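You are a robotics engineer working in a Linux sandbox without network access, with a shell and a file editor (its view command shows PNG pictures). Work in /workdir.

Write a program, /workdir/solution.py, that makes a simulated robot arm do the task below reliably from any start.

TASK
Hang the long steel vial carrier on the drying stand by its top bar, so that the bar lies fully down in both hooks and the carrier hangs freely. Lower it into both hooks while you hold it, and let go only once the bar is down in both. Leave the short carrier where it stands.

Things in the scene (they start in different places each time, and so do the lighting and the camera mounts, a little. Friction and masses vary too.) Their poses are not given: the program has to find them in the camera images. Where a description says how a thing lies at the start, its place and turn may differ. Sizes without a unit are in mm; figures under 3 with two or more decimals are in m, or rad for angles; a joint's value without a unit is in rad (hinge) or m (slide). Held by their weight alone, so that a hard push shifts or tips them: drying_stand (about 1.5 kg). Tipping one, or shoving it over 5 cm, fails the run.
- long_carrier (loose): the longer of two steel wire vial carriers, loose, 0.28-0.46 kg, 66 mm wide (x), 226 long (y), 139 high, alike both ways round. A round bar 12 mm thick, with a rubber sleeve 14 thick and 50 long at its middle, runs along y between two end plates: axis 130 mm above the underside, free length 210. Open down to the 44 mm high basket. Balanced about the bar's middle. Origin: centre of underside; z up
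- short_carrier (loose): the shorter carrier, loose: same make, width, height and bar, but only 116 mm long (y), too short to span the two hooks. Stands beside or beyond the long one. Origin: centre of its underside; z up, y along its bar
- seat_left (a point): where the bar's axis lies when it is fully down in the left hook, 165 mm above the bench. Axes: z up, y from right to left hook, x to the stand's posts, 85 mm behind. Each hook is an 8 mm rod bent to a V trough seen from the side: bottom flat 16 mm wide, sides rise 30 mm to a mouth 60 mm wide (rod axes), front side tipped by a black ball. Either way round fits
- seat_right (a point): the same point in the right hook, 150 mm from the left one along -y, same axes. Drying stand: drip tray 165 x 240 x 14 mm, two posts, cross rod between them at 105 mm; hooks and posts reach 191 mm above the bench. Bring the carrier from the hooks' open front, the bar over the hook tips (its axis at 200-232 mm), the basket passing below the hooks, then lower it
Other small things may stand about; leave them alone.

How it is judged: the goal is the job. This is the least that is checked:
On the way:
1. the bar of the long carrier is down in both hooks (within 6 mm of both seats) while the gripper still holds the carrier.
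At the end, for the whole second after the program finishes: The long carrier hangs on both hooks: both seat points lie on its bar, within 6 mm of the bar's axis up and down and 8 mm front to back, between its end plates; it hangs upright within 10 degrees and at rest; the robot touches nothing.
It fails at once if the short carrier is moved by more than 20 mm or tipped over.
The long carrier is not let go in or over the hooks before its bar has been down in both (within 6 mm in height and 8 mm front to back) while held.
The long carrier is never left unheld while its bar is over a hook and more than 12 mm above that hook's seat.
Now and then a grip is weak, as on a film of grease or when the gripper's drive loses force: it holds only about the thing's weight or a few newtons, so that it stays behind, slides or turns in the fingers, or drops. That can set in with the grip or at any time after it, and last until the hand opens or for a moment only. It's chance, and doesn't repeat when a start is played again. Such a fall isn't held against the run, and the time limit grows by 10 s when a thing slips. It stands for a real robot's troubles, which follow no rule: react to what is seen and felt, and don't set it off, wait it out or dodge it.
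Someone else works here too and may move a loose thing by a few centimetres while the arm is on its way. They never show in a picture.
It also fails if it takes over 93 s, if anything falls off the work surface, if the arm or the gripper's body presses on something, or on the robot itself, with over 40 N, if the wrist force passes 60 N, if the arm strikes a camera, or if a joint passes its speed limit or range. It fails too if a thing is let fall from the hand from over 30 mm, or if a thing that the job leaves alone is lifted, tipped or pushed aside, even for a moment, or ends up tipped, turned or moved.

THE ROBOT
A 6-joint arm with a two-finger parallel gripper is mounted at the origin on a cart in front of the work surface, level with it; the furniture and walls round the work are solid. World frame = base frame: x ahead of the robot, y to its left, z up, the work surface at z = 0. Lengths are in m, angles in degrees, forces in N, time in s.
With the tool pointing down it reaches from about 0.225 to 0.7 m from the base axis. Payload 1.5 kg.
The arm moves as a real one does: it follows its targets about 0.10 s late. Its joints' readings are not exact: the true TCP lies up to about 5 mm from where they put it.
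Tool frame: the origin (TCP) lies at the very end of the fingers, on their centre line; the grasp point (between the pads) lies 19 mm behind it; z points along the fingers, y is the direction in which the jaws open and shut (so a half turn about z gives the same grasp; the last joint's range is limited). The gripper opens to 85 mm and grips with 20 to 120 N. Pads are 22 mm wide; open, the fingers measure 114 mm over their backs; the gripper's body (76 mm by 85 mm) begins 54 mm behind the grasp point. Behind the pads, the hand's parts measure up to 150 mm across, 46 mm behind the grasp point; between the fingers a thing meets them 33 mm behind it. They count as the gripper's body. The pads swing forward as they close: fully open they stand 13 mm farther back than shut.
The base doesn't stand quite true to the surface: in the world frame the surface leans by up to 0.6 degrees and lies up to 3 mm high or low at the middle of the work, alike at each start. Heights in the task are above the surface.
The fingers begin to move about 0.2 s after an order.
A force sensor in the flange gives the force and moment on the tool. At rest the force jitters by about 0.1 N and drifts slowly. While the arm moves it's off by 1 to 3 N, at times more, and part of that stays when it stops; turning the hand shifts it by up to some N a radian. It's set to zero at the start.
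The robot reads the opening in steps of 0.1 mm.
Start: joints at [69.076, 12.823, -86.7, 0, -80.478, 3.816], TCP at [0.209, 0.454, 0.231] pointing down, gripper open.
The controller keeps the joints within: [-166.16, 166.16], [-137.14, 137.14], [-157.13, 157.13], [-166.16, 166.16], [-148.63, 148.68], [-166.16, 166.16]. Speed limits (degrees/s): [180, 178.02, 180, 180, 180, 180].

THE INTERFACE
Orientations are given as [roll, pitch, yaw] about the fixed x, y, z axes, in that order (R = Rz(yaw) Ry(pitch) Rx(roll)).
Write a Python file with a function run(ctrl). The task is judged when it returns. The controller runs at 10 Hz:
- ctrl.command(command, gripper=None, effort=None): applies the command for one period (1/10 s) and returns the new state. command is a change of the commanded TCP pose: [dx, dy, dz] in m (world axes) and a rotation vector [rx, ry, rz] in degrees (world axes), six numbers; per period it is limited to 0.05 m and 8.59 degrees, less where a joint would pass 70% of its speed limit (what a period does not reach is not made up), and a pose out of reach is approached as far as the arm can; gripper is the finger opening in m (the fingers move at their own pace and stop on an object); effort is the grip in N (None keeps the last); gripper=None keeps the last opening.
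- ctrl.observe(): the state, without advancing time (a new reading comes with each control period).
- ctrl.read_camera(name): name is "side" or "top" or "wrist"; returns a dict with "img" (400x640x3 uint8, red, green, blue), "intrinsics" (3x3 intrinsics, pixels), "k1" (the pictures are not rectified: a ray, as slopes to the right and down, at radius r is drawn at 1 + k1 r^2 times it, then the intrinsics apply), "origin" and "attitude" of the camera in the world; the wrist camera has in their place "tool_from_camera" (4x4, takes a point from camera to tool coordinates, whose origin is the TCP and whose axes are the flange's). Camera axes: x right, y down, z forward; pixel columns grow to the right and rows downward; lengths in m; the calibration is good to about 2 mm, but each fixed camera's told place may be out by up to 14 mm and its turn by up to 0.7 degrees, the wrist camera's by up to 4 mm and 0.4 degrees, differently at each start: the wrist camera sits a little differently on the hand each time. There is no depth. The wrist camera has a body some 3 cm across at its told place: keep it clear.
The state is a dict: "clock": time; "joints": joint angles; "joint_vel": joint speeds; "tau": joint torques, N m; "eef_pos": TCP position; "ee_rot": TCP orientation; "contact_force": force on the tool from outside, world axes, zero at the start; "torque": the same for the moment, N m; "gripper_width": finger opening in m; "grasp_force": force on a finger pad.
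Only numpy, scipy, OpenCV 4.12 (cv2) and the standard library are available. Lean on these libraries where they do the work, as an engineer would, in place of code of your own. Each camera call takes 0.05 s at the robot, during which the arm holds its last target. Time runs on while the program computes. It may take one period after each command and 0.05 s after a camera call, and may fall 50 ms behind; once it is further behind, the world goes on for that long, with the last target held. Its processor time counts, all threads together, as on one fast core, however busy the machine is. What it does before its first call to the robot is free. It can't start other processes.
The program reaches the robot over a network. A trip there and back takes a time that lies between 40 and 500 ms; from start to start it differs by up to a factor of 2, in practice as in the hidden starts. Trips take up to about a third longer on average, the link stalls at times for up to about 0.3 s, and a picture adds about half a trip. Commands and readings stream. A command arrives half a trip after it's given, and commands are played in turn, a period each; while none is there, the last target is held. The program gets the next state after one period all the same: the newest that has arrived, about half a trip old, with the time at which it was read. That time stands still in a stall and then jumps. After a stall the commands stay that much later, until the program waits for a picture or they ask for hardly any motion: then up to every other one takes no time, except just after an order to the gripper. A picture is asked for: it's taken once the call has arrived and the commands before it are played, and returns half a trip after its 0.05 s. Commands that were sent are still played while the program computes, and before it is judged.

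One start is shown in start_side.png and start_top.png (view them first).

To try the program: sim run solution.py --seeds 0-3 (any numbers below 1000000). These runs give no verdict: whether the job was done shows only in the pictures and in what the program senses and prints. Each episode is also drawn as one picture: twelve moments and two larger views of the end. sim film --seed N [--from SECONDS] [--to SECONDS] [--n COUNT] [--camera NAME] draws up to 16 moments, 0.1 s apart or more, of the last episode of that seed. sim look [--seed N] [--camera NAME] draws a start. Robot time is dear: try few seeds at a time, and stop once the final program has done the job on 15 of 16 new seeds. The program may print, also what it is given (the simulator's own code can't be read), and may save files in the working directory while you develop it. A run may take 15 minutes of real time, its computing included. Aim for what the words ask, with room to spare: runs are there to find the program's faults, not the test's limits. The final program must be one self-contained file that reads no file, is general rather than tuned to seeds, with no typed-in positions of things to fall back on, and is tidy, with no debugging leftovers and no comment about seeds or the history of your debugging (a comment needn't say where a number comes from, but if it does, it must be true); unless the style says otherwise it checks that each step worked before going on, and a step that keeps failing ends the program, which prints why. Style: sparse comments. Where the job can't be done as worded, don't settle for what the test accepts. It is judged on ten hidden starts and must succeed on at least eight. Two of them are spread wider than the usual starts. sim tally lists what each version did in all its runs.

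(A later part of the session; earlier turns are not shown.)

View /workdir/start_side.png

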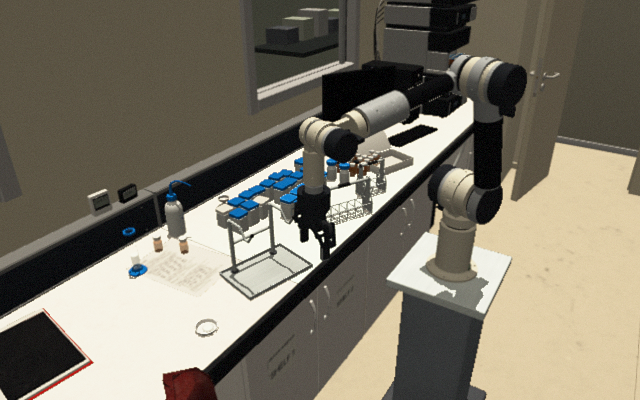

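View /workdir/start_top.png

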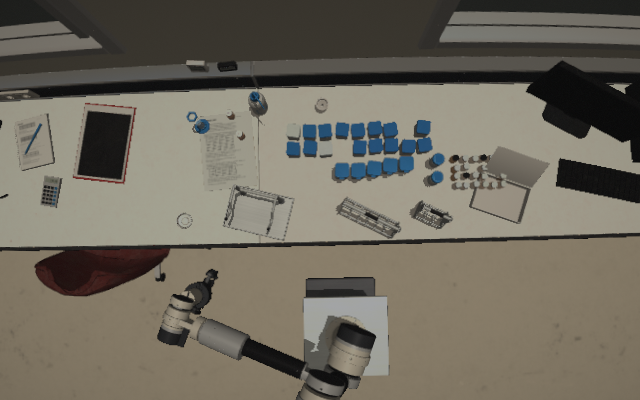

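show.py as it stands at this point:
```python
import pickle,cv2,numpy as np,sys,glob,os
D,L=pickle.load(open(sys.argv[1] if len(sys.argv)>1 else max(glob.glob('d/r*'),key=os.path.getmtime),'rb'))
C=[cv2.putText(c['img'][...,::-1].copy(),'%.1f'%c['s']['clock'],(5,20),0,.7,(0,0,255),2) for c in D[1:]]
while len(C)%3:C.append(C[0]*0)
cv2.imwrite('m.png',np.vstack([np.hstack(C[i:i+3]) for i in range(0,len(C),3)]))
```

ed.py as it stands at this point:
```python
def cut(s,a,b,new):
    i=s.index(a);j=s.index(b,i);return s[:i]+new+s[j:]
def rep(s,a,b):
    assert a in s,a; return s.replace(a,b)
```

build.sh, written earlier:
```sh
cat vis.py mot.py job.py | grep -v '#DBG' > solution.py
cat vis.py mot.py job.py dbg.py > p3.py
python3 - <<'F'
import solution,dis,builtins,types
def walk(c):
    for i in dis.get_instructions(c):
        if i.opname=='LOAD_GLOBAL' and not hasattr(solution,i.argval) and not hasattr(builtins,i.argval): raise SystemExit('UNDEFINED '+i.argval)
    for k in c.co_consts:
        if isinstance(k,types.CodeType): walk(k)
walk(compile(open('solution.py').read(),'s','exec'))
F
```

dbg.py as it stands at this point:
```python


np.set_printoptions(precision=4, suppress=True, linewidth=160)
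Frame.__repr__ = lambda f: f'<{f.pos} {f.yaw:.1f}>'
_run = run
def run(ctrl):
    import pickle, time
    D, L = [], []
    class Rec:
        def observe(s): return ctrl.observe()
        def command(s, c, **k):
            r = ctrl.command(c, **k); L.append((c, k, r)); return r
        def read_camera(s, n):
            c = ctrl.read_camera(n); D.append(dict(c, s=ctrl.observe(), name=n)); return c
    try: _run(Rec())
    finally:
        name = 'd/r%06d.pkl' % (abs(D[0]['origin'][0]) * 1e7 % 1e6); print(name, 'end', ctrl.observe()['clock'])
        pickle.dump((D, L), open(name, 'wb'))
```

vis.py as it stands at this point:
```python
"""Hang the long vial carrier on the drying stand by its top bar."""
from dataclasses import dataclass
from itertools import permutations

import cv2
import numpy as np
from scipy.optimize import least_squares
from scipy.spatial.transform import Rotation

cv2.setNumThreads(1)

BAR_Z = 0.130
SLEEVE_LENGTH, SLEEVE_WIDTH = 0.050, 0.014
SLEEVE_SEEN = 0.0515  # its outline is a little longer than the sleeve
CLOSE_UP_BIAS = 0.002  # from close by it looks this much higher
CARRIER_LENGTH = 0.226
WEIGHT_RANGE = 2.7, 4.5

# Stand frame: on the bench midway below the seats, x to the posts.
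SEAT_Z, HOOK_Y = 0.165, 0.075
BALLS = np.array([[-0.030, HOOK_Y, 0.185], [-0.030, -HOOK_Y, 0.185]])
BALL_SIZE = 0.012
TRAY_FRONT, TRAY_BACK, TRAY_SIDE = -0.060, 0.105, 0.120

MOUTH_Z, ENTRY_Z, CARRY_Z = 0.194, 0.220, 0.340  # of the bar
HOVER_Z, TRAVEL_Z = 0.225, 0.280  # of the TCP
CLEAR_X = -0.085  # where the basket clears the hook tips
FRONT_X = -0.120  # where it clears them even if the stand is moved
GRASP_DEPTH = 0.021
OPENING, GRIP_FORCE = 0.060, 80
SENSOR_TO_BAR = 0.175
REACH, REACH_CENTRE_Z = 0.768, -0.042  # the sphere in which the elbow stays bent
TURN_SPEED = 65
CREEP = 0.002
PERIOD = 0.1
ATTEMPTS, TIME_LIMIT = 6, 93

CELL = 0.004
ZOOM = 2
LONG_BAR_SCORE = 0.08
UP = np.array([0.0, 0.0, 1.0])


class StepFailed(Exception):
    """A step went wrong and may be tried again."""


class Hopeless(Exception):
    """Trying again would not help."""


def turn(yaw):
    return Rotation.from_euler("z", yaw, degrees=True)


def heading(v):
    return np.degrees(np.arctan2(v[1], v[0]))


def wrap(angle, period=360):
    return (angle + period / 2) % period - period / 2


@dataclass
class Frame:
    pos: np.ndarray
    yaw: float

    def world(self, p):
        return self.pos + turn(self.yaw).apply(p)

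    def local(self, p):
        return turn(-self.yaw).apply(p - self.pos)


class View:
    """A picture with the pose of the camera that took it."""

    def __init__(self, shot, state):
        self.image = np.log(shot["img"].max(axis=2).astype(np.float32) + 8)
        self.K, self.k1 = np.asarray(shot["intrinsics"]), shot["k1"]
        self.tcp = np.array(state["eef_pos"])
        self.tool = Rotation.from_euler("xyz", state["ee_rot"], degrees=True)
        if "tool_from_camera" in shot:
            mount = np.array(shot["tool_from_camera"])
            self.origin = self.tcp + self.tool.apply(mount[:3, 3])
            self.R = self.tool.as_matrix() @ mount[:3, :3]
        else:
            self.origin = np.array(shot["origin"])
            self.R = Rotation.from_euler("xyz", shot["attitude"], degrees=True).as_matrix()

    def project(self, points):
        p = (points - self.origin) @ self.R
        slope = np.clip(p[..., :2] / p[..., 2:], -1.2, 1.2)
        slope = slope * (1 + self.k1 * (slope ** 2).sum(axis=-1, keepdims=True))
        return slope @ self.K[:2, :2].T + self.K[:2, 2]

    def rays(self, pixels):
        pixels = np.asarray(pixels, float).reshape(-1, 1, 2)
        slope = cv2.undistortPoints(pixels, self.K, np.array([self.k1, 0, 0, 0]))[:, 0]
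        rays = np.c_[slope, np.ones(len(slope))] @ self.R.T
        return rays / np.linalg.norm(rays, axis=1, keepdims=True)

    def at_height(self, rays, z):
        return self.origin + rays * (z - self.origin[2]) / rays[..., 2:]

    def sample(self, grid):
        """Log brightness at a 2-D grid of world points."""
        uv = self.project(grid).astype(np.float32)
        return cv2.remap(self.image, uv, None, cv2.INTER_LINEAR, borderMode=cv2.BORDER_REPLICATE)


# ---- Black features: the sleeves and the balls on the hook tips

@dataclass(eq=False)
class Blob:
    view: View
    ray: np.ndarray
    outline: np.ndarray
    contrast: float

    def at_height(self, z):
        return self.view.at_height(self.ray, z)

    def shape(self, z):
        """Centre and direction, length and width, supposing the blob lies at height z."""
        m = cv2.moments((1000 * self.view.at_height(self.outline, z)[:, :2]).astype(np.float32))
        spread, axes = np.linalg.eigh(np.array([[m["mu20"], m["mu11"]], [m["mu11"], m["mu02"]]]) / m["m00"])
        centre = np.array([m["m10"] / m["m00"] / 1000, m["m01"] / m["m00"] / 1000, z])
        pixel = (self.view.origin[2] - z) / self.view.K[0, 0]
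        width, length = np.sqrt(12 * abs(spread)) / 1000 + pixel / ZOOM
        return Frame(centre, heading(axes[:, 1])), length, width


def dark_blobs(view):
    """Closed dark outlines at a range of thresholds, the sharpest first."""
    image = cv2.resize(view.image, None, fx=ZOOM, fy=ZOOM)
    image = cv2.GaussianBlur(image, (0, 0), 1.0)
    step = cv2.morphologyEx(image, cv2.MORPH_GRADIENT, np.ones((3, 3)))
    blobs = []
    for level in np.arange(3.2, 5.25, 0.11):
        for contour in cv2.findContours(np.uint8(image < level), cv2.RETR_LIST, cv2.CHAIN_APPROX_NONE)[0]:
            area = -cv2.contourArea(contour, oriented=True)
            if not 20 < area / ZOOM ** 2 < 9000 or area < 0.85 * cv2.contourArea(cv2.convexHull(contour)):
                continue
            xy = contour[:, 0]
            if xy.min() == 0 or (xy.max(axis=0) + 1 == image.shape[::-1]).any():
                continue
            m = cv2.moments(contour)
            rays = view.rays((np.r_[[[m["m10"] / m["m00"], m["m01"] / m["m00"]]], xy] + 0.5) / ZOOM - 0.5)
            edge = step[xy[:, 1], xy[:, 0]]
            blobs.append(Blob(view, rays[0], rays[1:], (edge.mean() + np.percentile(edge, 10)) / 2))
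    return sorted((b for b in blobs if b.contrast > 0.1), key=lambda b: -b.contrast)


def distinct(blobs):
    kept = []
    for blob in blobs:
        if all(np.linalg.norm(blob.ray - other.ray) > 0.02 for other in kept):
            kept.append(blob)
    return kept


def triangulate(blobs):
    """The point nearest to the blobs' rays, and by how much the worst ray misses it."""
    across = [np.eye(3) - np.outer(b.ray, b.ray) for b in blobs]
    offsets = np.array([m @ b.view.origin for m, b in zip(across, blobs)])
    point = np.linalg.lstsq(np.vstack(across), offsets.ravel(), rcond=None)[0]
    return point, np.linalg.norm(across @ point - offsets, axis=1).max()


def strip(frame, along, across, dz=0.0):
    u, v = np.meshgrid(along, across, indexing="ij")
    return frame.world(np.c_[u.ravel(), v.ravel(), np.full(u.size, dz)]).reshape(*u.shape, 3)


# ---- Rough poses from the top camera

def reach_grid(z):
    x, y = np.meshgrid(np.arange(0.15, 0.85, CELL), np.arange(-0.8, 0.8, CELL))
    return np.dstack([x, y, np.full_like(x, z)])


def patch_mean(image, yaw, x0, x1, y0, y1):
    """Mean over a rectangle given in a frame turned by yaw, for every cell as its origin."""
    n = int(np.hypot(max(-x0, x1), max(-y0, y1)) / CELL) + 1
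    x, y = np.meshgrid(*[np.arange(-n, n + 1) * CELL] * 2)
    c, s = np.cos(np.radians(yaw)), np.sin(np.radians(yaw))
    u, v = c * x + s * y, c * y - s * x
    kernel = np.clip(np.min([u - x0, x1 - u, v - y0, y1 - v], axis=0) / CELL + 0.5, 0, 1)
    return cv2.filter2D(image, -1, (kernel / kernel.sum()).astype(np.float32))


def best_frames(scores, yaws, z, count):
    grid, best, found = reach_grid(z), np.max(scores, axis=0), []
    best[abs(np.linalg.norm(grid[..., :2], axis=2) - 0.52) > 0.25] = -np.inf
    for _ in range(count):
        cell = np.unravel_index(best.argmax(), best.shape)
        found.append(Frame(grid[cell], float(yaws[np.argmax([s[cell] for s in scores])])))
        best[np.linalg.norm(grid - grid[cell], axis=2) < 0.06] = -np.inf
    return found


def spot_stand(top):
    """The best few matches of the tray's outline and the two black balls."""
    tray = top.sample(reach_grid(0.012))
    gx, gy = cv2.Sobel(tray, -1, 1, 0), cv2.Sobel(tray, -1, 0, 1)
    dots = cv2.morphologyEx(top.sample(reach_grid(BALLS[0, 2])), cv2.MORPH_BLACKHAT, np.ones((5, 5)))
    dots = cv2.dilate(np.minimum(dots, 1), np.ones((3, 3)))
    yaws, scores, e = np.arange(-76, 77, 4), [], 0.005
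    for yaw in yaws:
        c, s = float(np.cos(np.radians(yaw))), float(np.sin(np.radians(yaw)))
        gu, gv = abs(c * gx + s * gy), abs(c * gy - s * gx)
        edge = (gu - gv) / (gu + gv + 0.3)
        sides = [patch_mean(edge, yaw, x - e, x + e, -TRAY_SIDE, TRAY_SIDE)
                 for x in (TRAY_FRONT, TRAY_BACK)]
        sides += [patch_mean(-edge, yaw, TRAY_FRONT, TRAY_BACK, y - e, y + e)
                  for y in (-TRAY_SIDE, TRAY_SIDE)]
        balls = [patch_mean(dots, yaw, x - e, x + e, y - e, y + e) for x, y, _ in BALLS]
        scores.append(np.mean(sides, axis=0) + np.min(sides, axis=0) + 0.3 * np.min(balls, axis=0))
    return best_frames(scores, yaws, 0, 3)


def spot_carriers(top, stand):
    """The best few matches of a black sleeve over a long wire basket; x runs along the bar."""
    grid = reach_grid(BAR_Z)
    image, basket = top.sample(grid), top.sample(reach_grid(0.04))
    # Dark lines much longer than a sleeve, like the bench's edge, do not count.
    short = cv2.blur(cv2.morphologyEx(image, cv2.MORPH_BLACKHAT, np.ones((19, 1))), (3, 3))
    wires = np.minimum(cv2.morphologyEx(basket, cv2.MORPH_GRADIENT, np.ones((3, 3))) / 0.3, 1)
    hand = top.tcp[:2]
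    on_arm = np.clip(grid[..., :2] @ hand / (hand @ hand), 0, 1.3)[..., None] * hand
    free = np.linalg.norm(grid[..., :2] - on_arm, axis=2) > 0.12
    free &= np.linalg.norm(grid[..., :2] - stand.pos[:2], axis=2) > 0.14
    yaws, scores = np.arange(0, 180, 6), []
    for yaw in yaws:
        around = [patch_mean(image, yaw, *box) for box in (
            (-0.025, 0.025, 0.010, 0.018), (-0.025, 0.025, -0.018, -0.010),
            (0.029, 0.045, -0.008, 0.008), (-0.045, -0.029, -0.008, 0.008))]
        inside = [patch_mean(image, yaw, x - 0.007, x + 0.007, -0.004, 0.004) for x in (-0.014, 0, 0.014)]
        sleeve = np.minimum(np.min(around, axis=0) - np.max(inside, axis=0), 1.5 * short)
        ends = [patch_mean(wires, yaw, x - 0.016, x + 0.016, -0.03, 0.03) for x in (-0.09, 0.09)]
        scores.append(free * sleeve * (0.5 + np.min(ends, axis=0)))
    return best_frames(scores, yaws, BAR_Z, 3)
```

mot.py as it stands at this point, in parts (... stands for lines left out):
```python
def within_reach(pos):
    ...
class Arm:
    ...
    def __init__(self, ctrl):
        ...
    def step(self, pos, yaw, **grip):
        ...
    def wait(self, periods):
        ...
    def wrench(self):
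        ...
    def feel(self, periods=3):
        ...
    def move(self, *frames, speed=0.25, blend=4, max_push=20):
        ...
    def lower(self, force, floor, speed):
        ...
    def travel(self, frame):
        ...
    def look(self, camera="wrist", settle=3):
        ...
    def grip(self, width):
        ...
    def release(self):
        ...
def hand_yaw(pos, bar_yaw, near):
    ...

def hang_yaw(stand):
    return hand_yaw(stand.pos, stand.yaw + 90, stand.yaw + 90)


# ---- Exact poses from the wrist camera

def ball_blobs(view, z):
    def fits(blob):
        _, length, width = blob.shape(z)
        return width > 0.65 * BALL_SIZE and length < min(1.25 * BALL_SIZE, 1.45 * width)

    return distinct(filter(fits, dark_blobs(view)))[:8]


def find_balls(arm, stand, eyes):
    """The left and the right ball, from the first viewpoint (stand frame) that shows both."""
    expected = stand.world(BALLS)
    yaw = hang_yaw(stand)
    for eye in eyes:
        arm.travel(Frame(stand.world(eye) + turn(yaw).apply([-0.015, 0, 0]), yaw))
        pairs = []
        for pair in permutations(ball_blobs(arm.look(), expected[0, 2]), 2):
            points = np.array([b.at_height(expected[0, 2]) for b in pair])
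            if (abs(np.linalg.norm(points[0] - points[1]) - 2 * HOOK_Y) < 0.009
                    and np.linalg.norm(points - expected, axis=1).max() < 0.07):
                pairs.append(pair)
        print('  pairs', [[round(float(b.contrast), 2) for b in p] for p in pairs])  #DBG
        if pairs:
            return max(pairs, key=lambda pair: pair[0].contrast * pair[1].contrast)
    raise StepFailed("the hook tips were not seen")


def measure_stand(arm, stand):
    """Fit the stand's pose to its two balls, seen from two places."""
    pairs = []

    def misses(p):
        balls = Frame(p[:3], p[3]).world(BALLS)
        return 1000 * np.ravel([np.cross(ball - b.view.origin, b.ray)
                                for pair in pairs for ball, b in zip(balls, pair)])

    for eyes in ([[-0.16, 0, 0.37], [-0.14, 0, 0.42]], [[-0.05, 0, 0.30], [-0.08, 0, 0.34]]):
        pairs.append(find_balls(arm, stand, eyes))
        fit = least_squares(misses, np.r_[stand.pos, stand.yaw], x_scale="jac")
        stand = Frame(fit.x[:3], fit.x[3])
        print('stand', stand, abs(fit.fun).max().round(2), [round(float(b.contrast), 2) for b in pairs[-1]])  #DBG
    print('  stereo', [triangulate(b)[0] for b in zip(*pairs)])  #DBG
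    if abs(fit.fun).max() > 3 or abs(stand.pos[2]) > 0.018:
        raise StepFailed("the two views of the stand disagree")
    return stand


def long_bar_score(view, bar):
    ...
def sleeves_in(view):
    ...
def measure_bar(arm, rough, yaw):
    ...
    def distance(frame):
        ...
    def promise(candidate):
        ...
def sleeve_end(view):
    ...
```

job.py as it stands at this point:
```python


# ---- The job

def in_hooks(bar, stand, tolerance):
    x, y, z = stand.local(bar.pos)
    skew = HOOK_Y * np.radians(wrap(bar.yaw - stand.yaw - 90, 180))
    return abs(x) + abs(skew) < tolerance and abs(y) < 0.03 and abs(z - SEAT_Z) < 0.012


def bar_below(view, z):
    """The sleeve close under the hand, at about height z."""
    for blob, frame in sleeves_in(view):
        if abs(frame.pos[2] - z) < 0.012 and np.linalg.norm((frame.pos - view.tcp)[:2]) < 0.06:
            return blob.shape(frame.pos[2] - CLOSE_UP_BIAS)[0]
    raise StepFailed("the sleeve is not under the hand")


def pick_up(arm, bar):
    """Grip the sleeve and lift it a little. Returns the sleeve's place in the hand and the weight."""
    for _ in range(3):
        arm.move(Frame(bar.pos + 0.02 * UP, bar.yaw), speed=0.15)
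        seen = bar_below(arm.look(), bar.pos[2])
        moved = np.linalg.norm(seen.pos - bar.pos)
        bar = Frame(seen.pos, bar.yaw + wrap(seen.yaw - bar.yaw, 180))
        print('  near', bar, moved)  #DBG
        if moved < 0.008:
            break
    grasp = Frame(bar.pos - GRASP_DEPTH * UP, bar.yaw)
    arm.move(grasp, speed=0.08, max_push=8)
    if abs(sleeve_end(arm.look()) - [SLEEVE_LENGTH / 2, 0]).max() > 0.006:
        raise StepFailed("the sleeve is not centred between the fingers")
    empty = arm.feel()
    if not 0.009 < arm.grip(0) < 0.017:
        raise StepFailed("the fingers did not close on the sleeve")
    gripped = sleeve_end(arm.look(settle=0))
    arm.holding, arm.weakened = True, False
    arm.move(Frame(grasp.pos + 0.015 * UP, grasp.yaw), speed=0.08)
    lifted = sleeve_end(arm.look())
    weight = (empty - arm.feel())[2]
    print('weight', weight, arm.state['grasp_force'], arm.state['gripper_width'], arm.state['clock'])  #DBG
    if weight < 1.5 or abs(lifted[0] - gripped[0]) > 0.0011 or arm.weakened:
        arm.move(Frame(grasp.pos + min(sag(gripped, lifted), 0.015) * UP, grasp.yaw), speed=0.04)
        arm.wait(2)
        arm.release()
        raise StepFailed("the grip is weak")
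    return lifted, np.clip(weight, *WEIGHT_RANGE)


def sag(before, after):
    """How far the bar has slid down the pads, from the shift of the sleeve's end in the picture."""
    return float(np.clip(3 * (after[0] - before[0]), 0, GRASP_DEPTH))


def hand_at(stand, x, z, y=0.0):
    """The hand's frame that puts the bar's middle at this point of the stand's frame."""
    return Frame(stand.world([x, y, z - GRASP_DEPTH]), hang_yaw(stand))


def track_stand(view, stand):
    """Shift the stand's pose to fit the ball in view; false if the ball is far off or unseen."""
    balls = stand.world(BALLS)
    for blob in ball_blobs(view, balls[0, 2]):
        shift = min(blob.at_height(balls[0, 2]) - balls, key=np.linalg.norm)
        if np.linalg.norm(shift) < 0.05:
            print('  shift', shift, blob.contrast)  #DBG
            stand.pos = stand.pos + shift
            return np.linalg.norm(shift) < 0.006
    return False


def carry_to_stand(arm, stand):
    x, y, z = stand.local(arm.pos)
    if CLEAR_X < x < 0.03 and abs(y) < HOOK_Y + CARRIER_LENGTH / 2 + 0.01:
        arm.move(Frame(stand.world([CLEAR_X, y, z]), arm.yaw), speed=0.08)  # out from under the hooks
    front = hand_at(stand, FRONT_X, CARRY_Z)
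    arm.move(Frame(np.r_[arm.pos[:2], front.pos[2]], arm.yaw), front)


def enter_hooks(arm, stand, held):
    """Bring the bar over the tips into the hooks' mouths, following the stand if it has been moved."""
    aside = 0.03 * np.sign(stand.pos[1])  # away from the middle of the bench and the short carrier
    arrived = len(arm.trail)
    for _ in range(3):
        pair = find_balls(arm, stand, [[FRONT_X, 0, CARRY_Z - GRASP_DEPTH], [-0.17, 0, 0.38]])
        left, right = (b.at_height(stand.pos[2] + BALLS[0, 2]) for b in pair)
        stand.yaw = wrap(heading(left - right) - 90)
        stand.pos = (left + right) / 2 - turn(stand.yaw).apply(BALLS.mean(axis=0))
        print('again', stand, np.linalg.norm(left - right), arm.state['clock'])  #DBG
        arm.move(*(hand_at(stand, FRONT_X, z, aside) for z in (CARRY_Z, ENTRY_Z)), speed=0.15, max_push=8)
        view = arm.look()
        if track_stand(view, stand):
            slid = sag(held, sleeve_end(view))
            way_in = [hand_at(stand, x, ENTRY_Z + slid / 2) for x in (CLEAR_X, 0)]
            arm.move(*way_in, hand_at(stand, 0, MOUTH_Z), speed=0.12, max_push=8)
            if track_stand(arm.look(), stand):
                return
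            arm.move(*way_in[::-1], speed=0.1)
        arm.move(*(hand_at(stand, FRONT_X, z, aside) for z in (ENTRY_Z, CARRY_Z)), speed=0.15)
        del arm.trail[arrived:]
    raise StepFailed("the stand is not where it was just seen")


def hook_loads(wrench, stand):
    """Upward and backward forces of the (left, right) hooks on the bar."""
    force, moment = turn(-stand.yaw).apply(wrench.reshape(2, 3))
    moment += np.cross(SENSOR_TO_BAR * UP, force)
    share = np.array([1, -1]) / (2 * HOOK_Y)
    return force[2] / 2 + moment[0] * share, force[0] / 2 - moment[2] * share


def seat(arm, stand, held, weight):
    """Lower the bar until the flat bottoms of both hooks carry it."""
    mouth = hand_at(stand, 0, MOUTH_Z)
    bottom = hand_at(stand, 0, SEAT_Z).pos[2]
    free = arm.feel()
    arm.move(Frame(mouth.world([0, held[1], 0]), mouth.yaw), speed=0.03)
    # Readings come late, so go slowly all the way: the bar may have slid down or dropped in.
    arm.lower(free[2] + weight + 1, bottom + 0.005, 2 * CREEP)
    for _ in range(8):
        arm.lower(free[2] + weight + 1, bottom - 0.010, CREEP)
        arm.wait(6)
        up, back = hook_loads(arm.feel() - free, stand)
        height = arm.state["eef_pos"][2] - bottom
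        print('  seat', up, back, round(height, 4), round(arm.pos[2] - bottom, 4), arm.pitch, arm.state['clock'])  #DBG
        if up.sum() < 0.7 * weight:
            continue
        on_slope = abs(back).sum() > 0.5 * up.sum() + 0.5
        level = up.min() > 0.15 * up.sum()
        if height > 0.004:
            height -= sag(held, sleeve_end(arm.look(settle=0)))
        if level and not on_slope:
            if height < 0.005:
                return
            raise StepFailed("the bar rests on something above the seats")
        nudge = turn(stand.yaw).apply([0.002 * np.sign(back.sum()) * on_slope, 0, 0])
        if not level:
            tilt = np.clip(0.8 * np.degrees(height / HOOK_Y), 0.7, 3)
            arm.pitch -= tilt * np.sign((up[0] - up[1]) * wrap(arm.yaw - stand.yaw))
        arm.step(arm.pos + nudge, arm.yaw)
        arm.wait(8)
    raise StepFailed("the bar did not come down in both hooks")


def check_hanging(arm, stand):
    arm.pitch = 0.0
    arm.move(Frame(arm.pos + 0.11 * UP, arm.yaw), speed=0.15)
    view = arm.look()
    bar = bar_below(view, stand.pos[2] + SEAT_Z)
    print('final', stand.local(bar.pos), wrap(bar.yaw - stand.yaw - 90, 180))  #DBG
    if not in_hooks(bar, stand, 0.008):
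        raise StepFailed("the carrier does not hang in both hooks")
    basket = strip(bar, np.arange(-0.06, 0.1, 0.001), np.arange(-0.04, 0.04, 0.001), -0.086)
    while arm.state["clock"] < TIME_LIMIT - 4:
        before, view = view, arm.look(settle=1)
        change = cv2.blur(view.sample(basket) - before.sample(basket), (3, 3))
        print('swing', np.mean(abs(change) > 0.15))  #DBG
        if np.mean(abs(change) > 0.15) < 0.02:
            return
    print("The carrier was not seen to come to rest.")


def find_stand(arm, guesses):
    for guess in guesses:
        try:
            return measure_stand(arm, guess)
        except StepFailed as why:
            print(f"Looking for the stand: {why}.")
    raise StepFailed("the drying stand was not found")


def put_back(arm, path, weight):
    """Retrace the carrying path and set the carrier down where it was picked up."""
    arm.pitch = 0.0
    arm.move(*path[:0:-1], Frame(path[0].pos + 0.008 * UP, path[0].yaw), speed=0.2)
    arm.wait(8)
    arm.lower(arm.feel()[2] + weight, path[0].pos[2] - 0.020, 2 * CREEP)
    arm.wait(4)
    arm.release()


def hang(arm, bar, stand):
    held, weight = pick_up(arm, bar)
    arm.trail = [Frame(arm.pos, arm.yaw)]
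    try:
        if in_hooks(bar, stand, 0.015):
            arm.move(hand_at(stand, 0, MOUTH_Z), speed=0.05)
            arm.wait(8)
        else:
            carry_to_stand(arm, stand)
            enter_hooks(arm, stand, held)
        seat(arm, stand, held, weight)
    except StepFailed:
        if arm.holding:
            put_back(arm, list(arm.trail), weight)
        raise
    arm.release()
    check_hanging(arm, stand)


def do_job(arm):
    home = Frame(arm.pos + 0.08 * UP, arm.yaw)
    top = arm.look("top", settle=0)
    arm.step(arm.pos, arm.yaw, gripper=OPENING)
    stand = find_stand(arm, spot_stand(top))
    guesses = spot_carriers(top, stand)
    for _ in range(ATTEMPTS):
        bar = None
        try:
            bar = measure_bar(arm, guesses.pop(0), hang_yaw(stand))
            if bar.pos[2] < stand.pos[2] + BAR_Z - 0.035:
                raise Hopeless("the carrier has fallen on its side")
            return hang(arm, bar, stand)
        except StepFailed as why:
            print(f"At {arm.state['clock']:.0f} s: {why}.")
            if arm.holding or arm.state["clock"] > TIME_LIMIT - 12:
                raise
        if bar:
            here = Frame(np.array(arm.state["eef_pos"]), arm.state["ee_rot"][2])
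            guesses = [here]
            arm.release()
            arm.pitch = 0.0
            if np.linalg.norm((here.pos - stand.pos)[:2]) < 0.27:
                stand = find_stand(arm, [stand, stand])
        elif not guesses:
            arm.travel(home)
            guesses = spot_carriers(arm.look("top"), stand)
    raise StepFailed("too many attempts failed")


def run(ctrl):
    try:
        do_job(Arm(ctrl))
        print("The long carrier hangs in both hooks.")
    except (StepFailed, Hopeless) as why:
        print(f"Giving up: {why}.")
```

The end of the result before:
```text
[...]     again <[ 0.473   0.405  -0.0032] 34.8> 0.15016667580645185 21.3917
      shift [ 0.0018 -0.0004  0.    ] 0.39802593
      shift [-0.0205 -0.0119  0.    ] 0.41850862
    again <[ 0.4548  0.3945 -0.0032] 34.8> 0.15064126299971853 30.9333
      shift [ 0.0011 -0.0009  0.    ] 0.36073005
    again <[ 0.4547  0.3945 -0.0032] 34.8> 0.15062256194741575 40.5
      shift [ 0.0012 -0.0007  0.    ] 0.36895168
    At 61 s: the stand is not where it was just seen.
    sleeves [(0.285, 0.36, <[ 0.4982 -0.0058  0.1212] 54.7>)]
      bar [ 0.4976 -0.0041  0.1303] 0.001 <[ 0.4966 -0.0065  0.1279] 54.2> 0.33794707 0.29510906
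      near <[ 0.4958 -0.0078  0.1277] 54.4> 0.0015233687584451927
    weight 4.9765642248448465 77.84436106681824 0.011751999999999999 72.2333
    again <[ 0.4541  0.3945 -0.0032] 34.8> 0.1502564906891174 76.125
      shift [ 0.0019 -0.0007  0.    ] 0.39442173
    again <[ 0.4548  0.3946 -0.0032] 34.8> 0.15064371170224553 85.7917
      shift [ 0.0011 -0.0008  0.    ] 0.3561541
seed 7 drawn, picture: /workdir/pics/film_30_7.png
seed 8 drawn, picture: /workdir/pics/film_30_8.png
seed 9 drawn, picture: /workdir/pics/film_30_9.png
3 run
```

```bash
cd /workdir; f=$(sim film --seed 9 --camera wrist --from 24.5 --to 29 --n 16 | grep -o '/workdir[^ ]*png'); cp $f m2.png; sed "s/name=n)); return c/name=n))\n            if ctrl.observe()['clock']>39: raise Hopeless('test end')\n            return c/" p3.py > i_short.py; sim run i_short.py --seeds 9 | tail -12; python3 show.py
```

View /workdir/m.png

View /workdir/m2.png

```text
      sleeve end 0.0248 0.0003 3.484261
      sleeve end 0.0248 0.0013 3.5518336
      sleeve end 0.029 0.0005 2.8012886
    weight 1.4060652864841632 14.244955033063889 0.013208 30.25
    At 32 s: the grip is weak.
    sleeves [(0.331, 0.36, <[ 0.498  -0.007   0.1227] 54.8>)]
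      bar [ 0.4976 -0.0057  0.1296] 0.0008 <[ 0.4967 -0.0077  0.1281] 54.3> 0.34091628 0.27686676
      near <[ 0.4959 -0.0093  0.1276] 54.5> 0.0019105376618655822
    Giving up: test end.
    d/r637481.pkl end 39.7333
seed 9 drawn, picture: /workdir/pics/film_31_9.png
1 run
```

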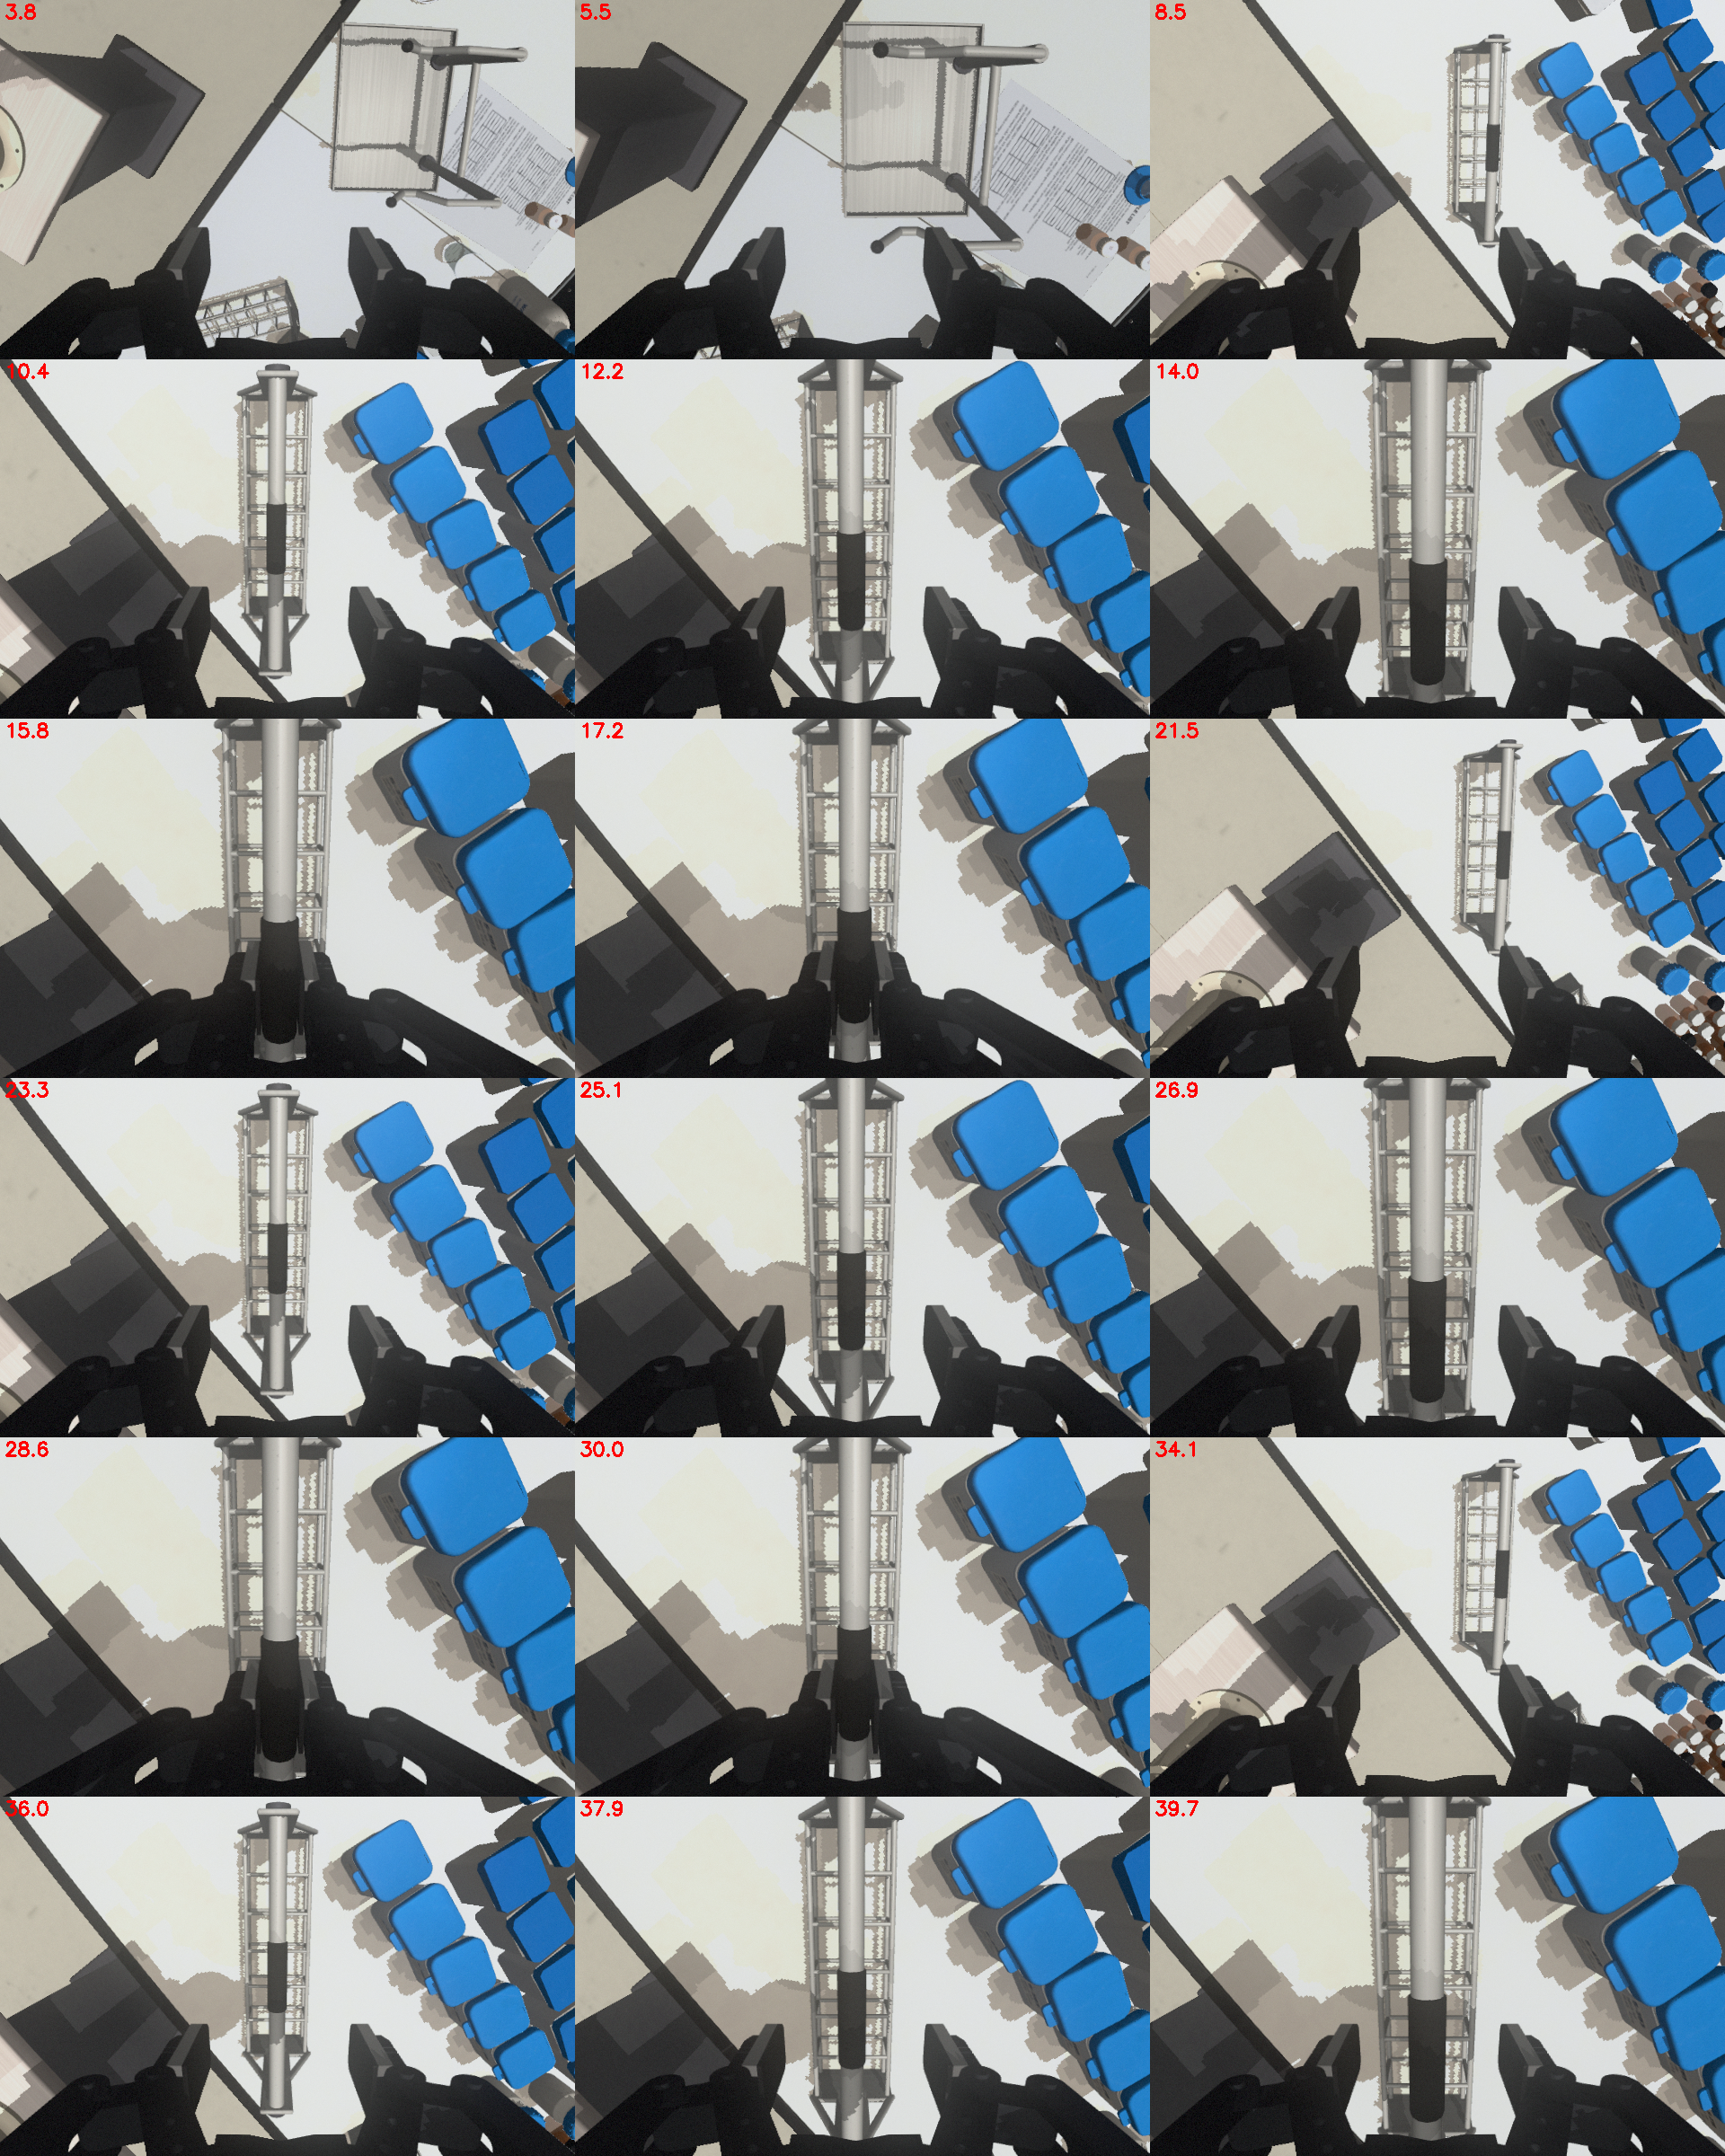

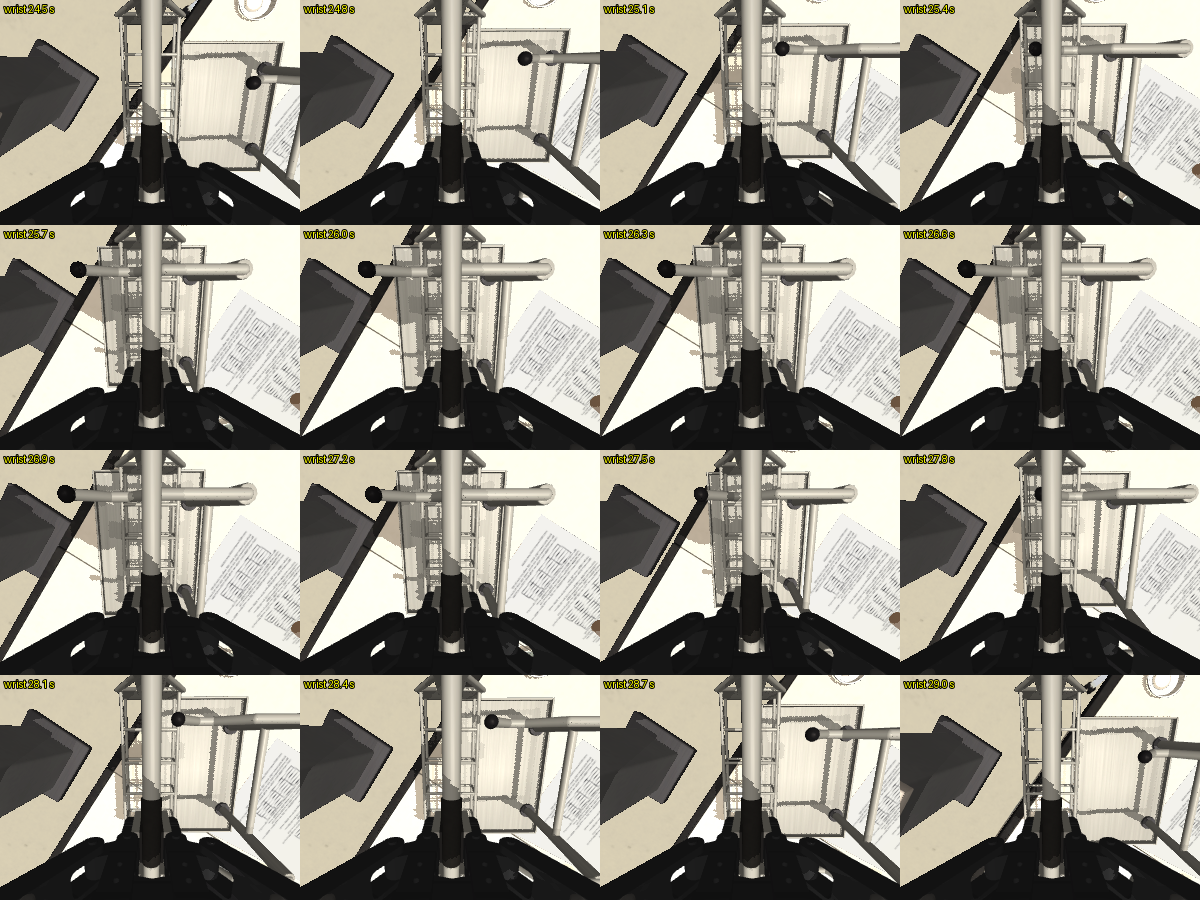

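```bash
cd /workdir; cp p3.py old.py; cat > nb.py <<'E'
def balls_near(view, place, radius):
    """Dark discs of a ball's size round a place, the best first; part of the rim may be lost."""
    ray = place - view.origin
    side = np.cross(ray, view.R[:, 0])
    spin = Rotation.from_rotvec(np.outer(np.arange(24) * np.pi / 12, ray / np.linalg.norm(ray)))
    rim = spin.apply(side / np.linalg.norm(side) * BALL_SIZE / 2)
    rim = view.project(place + rim) - view.project(place)

    def scan(centre, half, pitch):
        ticks = np.arange(-half, half + pitch / 2, pitch)
        grid = strip(Frame(centre, 0), ticks, ticks)
        uv = view.project(grid)
        scale = (ray @ view.R[:, 2]) / ((grid - view.origin) @ view.R[:, 2:])
        inner, outer = (np.array([view.read(uv + k * scale * r) for r in rim]) for k in (0.85, 1.15))
        steps = np.sort(outer - inner, axis=0)[2:-4]
        return grid, cv2.blur(steps.mean(axis=0) - inner.std(axis=0) / 2, (3, 3))

    grid, score = scan(place, radius, 0.0007)
    found = []
    while len(found) < 4 and score.max() > BALL_SCORE:
        peak = grid.reshape(-1, 3)[score.argmax()]
        fine, fit = scan(peak, 0.001, 0.0002)
        sight = fine.reshape(-1, 3)[fit.argmax()] - view.origin
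        found.append(Blob(view, sight / np.linalg.norm(sight), None, fit.max()))
        score[np.linalg.norm(grid - peak, axis=2) < BALL_SIZE] = 0
    return found


E
python3 - <<'E'
from ed import *
s=open('vis.py').read()
s=cut(s,'    def sample','# ---- Black','''    def read(self, pixels):
        return cv2.remap(self.image, np.float32(pixels), None, cv2.INTER_LINEAR, borderMode=cv2.BORDER_REPLICATE)

    def sample(self, grid):
        """Log brightness at a 2-D grid of world points."""
        return self.read(self.project(grid))


''').replace('LONG_BAR_SCORE = 0.08','BALL_SCORE, LONG_BAR_SCORE = 0.15, 0.08')
open('vis.py','w').write(s)
s=open('mot.py').read()
s=cut(s,'def ball_blobs','def find_balls',open('nb.py').read())
s=rep(s,'''        pairs = []
        for pair in permutations(ball_blobs(arm.look(), expected[0, 2]), 2):
            points = np.array([b.at_height(expected[0, 2]) for b in pair])
            if (abs(np.linalg.norm(points[0] - points[1]) - 2 * HOOK_Y) < 0.009
                    and np.linalg.norm(points - expected, axis=1).max() < 0.07):
''','''        view, pairs = arm.look(), []
        for pair in product(*(balls_near(view, ball, 0.055) for ball in expected)):
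            left, right = (b.at_height(expected[0, 2]) for b in pair)
            if abs(np.linalg.norm(left - right) - 2 * HOOK_Y) < 0.007:
''')
open('mot.py','w').write(s)

s=open('job.py').read()
s=cut(s,'def track_stand','def carry_to','''def confirm_stand(view, stand):
    """Check that the ball under the camera is where it should be, and shift the stand's pose to fit."""
    ball = min(stand.world(BALLS), key=lambda p: np.linalg.norm(p - view.origin))
    seen = balls_near(view, ball, 0.045)
    if not seen:
        raise StepFailed("the hook tip was not seen")
    shift = seen[0].at_height(ball[2]) - ball
    print('  shift', shift, [round(float(b.contrast), 2) for b in seen])  #DBG
    stand.pos = stand.pos + shift
    if np.linalg.norm(shift) > 0.006:
        raise StepFailed("the stand has moved")


''')
s=cut(s,'def enter_hooks','def hook_loads','''def enter_hooks(arm, stand, held):
    """Sight the stand afresh, come down in front of it and bring the bar in over the hook tips."""
    pair = find_balls(arm, stand, [[FRONT_X, 0, CARRY_Z - GRASP_DEPTH], [-0.17, 0, 0.38]])
    left, right = (b.at_height(stand.pos[2] + BALLS[0, 2]) for b in pair)
    stand.yaw = wrap(heading(left - right) - 90)
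    stand.pos = (left + right) / 2 - turn(stand.yaw).apply(BALLS.mean(axis=0))
    print('again', stand, np.linalg.norm(left - right), arm.state['clock'])  #DBG
    aside = 0.03 * np.sign(stand.pos[1])  # away from the middle of the bench and the short carrier
    arm.move(*(hand_at(stand, FRONT_X, z, aside) for z in (CARRY_Z, ENTRY_Z)), speed=0.15, max_push=8)
    view = arm.look()
    confirm_stand(view, stand)
    slid = sag(held, sleeve_end(view))
    way_in = [hand_at(stand, x, ENTRY_Z + slid / 2) for x in (CLEAR_X, 0)]
    arm.move(*way_in, hand_at(stand, 0, MOUTH_Z + slid), speed=0.12, max_push=8)
    confirm_stand(arm.look(), stand)


''')
s=rep(s,'''    mouth = hand_at(stand, 0, MOUTH_Z)
    bottom = hand_at(stand, 0, SEAT_Z).pos[2]
''','''    x, y, bottom = hand_at(stand, 0, SEAT_Z).world([0, held[1], 0])
''');s=rep(s,'Frame(mouth.world([0, held[1], 0]), mouth.yaw)','Frame(np.array([x, y, arm.pos[2]]), arm.yaw)')
s=rep(s,'''        if up.sum() < 0.7 * weight:
            continue
''','''        view = arm.look(settle=0)
        confirm_stand(view, stand)
        if up.sum() < 0.7 * weight:
            continue
''')
s=rep(s,'''        if height > 0.004:
            height -= sag(held, sleeve_end(arm.look(settle=0)))
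''','''        height -= sag(held, sleeve_end(view))
''').replace('for _ in range(8)','for _ in range(6)').replace('bottom + 0.005, 2 * CREEP','bottom + 0.005, 2.5 * CREEP')
s=cut(s,'def hang(','def do_job','''def bring_to_seats(arm, bar, stand, held, weight):
    if in_hooks(bar, stand, 0.015):
        arm.move(hand_at(stand, 0, SEAT_Z + 0.018), speed=0.05)
        arm.wait(8)
        return seat(arm, stand, held, weight)
    carry_to_stand(arm, stand)
    arrived = len(arm.trail)
    for _ in range(3):
        try:
            enter_hooks(arm, stand, held)
            return seat(arm, stand, held, weight)
        except StepFailed as why:
            if not arm.holding:
                raise
            report(arm, why)
        arm.pitch = 0.0
        arm.move(*arm.trail[arrived - 1:][::-1], speed=0.15)
        del arm.trail[arrived:]
    raise StepFailed("the bar could not be brought into the hooks")


def hang(arm, bar, stand):
    held, weight = pick_up(arm, bar)
    arm.trail = [Frame(arm.pos, arm.yaw)]
    try:
        bring_to_seats(arm, bar, stand, held, weight)
    except StepFailed:
        if arm.holding:
            put_back(arm, list(arm.trail), weight)
        raise
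    arm.release()
    check_hanging(arm, stand)


''')
s=rep(s,'''print(f"At {arm.state['clock']:.0f} s: {why}.")''','report(arm, why)')
s=rep(s,'def in_hooks','''def report(arm, why):
    print(f"At {arm.state['clock']:.0f} s: {why}.")


def in_hooks''').replace('print(f"Looking for the stand: {why}.")','report(arm, why)')
s=cut(s,'def pick_up','def sag','''def straddle(arm, bar):
    """Bring the open fingers down round the sleeve, following it if it has been moved."""
    for _ in range(3):
        arm.move(Frame(bar.pos + 0.02 * UP, bar.yaw), speed=0.15)
        seen = bar_below(arm.look(), bar.pos[2])
        moved = np.linalg.norm(seen.pos - bar.pos)
        bar.pos, bar.yaw = seen.pos, bar.yaw + wrap(seen.yaw - bar.yaw, 180)
        print('  near', bar, moved)  #DBG
        if moved < 0.008:
            break
    arm.move(Frame(bar.pos - GRASP_DEPTH * UP, bar.yaw), speed=0.08, max_push=8)
    if abs(sleeve_end(arm.look()) - [SLEEVE_LENGTH / 2, 0]).max() > 0.006:
        raise StepFailed("the sleeve is not centred between the fingers")


def pick_up(arm, bar):
    """Grip the sleeve and lift it a little. Returns the sleeve's place in the hand and the weight."""
    for _ in range(4):
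        straddle(arm, bar)
        grasp, empty = arm.pos, arm.feel()
        if not 0.009 < arm.grip(0) < 0.017:
            raise StepFailed("the fingers did not close on the sleeve")
        gripped = sleeve_end(arm.look(settle=0))
        arm.holding, arm.weakened = True, False
        arm.move(Frame(grasp + 0.015 * UP, arm.yaw), speed=0.08)
        lifted = sleeve_end(arm.look())
        weight = (empty - arm.feel())[2]
        print('weight', weight, arm.state['grasp_force'], arm.state['gripper_width'], arm.state['clock'])  #DBG
        if weight > 1.5 and abs(lifted[0] - gripped[0]) < 0.0011 and not arm.weakened:
            return lifted, np.clip(weight, *WEIGHT_RANGE)
        report(arm, "the grip is weak")
        arm.move(Frame(grasp + min(sag(gripped, lifted), 0.015) * UP, arm.yaw), speed=0.04)
        arm.wait(2)
        arm.release()
    raise StepFailed("the carrier could not be gripped firmly")


''')
open('job.py','w').write(s)
E
sed -i 's/import permutations/import product/' vis.py; sh build.sh; cat > t2.py <<'E'
import old,pickle,glob,time
from p3 import *
for f in sorted(glob.glob('d/r*')):
    D,L=pickle.load(open(f,'rb'));v=View(D[0],D[0]['s']);S=spot_stand(v)[0];S.pos[2]=-.004;out=[]
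    for i,d in enumerate(D[1:]):
        v=View(d,d['s'])
        if np.linalg.norm(S.local(v.tcp)[:2])>.19: continue
        ob=old.ball_blobs(v,.181)
        for ball in S.world(BALLS)[:2 if v.tcp[2]>.28 else 1]:
            t=time.process_time();B=balls_near(v,ball,.055);t=time.process_time()-t
            e=min([np.linalg.norm(b.at_height(.181)-B[0].at_height(.181)) for b in ob],default=-1) if B else -1
            out.append('/'.join('%.2f'%b.contrast for b in B[:2])+'(%.1f)'%(e*1e3))
    print(f,round(t,2),*out)
E
python3 t2.py
```

```text
d/r017527.pkl 0.04 0.81(0.1) 0.82/0.43(0.0) 0.99(0.1) 0.92(0.1)
d/r495446.pkl 0.04 0.64(0.1) 0.61/0.27(0.2) 0.70(0.0) 0.59(0.1) 0.65/0.28(0.1) 0.58/0.28(0.1) 1.37/0.46(0.1) 0.98(0.1) 0.77/0.32(0.1) 0.77/0.30(0.1)
d/r564054.pkl 0.06 0.84/0.27(0.0) 0.69/0.42(0.2) 0.96(0.1) 0.84/0.33(0.1) 0.91/0.33(0.0) 0.80/0.56(0.2) 1.27(0.0) 0.67/0.28(0.1) 0.61/0.60(-1000.0)
d/r597693.pkl 0.05 0.90(0.1) 0.75/0.43(0.1) 1.05/0.24(0.1) 0.93/0.48(0.1) 0.99/0.29(0.1) 0.83/0.48(0.2) 1.31/0.76(0.1) 1.38/0.41(0.1) 1.01/0.30(0.1) 0.81/0.42(0.2) 1.28/0.72(0.2) 1.64/0.34(0.0) 1.30/0.37(0.0) 1.24/0.39(0.0)
d/r637481.pkl 0.04 0.57(0.2) 0.56/0.24(0.1) 0.56/0.29(0.2) 0.58(0.2)
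d/r668208.pkl 0.04 0.80/0.26(0.1) 0.81/0.27(0.1) 1.03(0.1) 0.95/0.40(0.1) 0.99/0.25(0.1) 0.92/0.40(0.0) 1.32/0.54(0.2) 0.86(0.2) 0.89/0.41(0.2) 1.38/0.55(0.0) 1.63/0.33(0.1) 1.30/0.37(0.1) 1.34/0.35(0.1)
d/r757996.pkl 0.04 0.90(0.1) 0.72/0.27(0.1) 0.90(0.1) 0.89/0.37(0.0) 0.82(0.1) 0.76/0.33(0.1) 1.09/0.42(0.1) 1.24(0.1) 1.03/0.40(0.1) 1.04/0.36(0.1)
d/r778454.pkl 0.04 0.87/0.22(0.1) 0.79/0.40(0.2) 1.03(0.0) 0.93/0.41(0.1) 0.93/0.29(0.0) 0.87/0.36(0.1) 1.00(0.1) 0.89/0.38(0.0) (-1000.0) 0.93(0.1) 0.53(106.5) (-1000.0) (-1000.0) (-1000.0) (-1000.0) 0.99/0.30(0.1) 0.84/0.37(0.1) 1.30/0.53(0.1) 1.64/0.32(0.0) 1.21/0.48(0.1) 1.22/0.43(0.1)
d/r794722.pkl 0.04 0.76/0.21(0.2) 0.74/0.40(0.1) 0.98(0.1) 0.76/0.35(0.1) 0.99/0.31(0.1) 0.81/0.43(0.0) 1.05(0.1) 0.83/0.32(0.1) 0.84/0.48(0.1) 1.08(0.0) 1.27/0.26(0.1) 1.05(0.0)
d/r795445.pkl 0.04 0.87(0.0) 0.72/0.35(0.1) 1.03(0.1) 0.89/0.39(0.2) 0.95/0.28(0.1) 0.81/0.50(0.1) 1.20/0.56(0.2) 1.61/0.32(0.1) 1.20/0.43(0.0) 1.29/0.43(0.1) 1.27/0.45(0.1)
d/r817334.pkl 0.05 0.90(0.1) 0.74/0.36(0.1) 1.04(0.0) 0.88/0.29(0.0) 0.95/0.29(0.0) 0.78/0.52(0.1) 1.18/0.65(0.0) 0.79/0.26(0.1) 0.73/0.37(0.2) 1.05(0.1) 0.84/0.34(0.1) 0.99/0.25(0.1) 0.81/0.39(0.1) 1.17(0.1) 1.29(0.1) (-1000.0) (-1000.0) 0.22(-1000.0)
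d/r834671.pkl 0.04 0.78/0.24(0.1) 0.68/0.45(0.1) 0.91/0.34(0.2) 0.86/0.31(0.2) 1.03/0.30(0.1) 0.85/0.53(0.2) 1.43(0.0) 1.49(0.1) 1.14(0.1) 1.13(0.1) 1.15(0.1)
d/r872169.pkl 0.04 0.90/0.32(0.0) 0.75/0.42(0.1) 1.01(0.1) 0.91/0.40(0.1) 1.08/0.30(0.1) 0.87/0.49(0.3) 1.49/0.52(0.2) 1.22/0.29(0.1) 1.23/0.52(0.1) 1.25/0.53(0.1)
d/r891673.pkl 0.04 0.85/0.29(0.1) 0.72/0.34(0.1) 1.14/0.30(0.1) 0.99/0.38(0.1) 0.91/0.34(0.1) 0.93/0.40(0.1) 1.52/0.45(0.1) 1.64(0.0) 0.83/0.38(0.1) 0.63/0.36(0.1) 1.08/0.39(0.1) 0.87/0.32(0.0) 0.87/0.45(0.1) 0.75/0.35(0.1) 1.29/0.46(0.1) 1.58/0.57(0.1) 1.82/0.66(0.1) 1.80/0.57(0.1) 1.86/0.32(0.1) 1.29/0.43(0.1) 1.26/0.44(0.1)
d/r913317.pkl 0.05 0.68/0.23(0.1) 0.70/0.28(0.2) 0.76/0.28(0.2) 0.71(0.1) 0.78/0.38(0.0) 0.72/0.30(0.1) 1.09/0.49(0.2) 0.75/0.37(0.1) 0.72/0.28(0.1) 1.30/0.47(0.2) 0.96/0.38(0.0) 0.72/0.22(0.1) 0.73/0.21(0.1)
```

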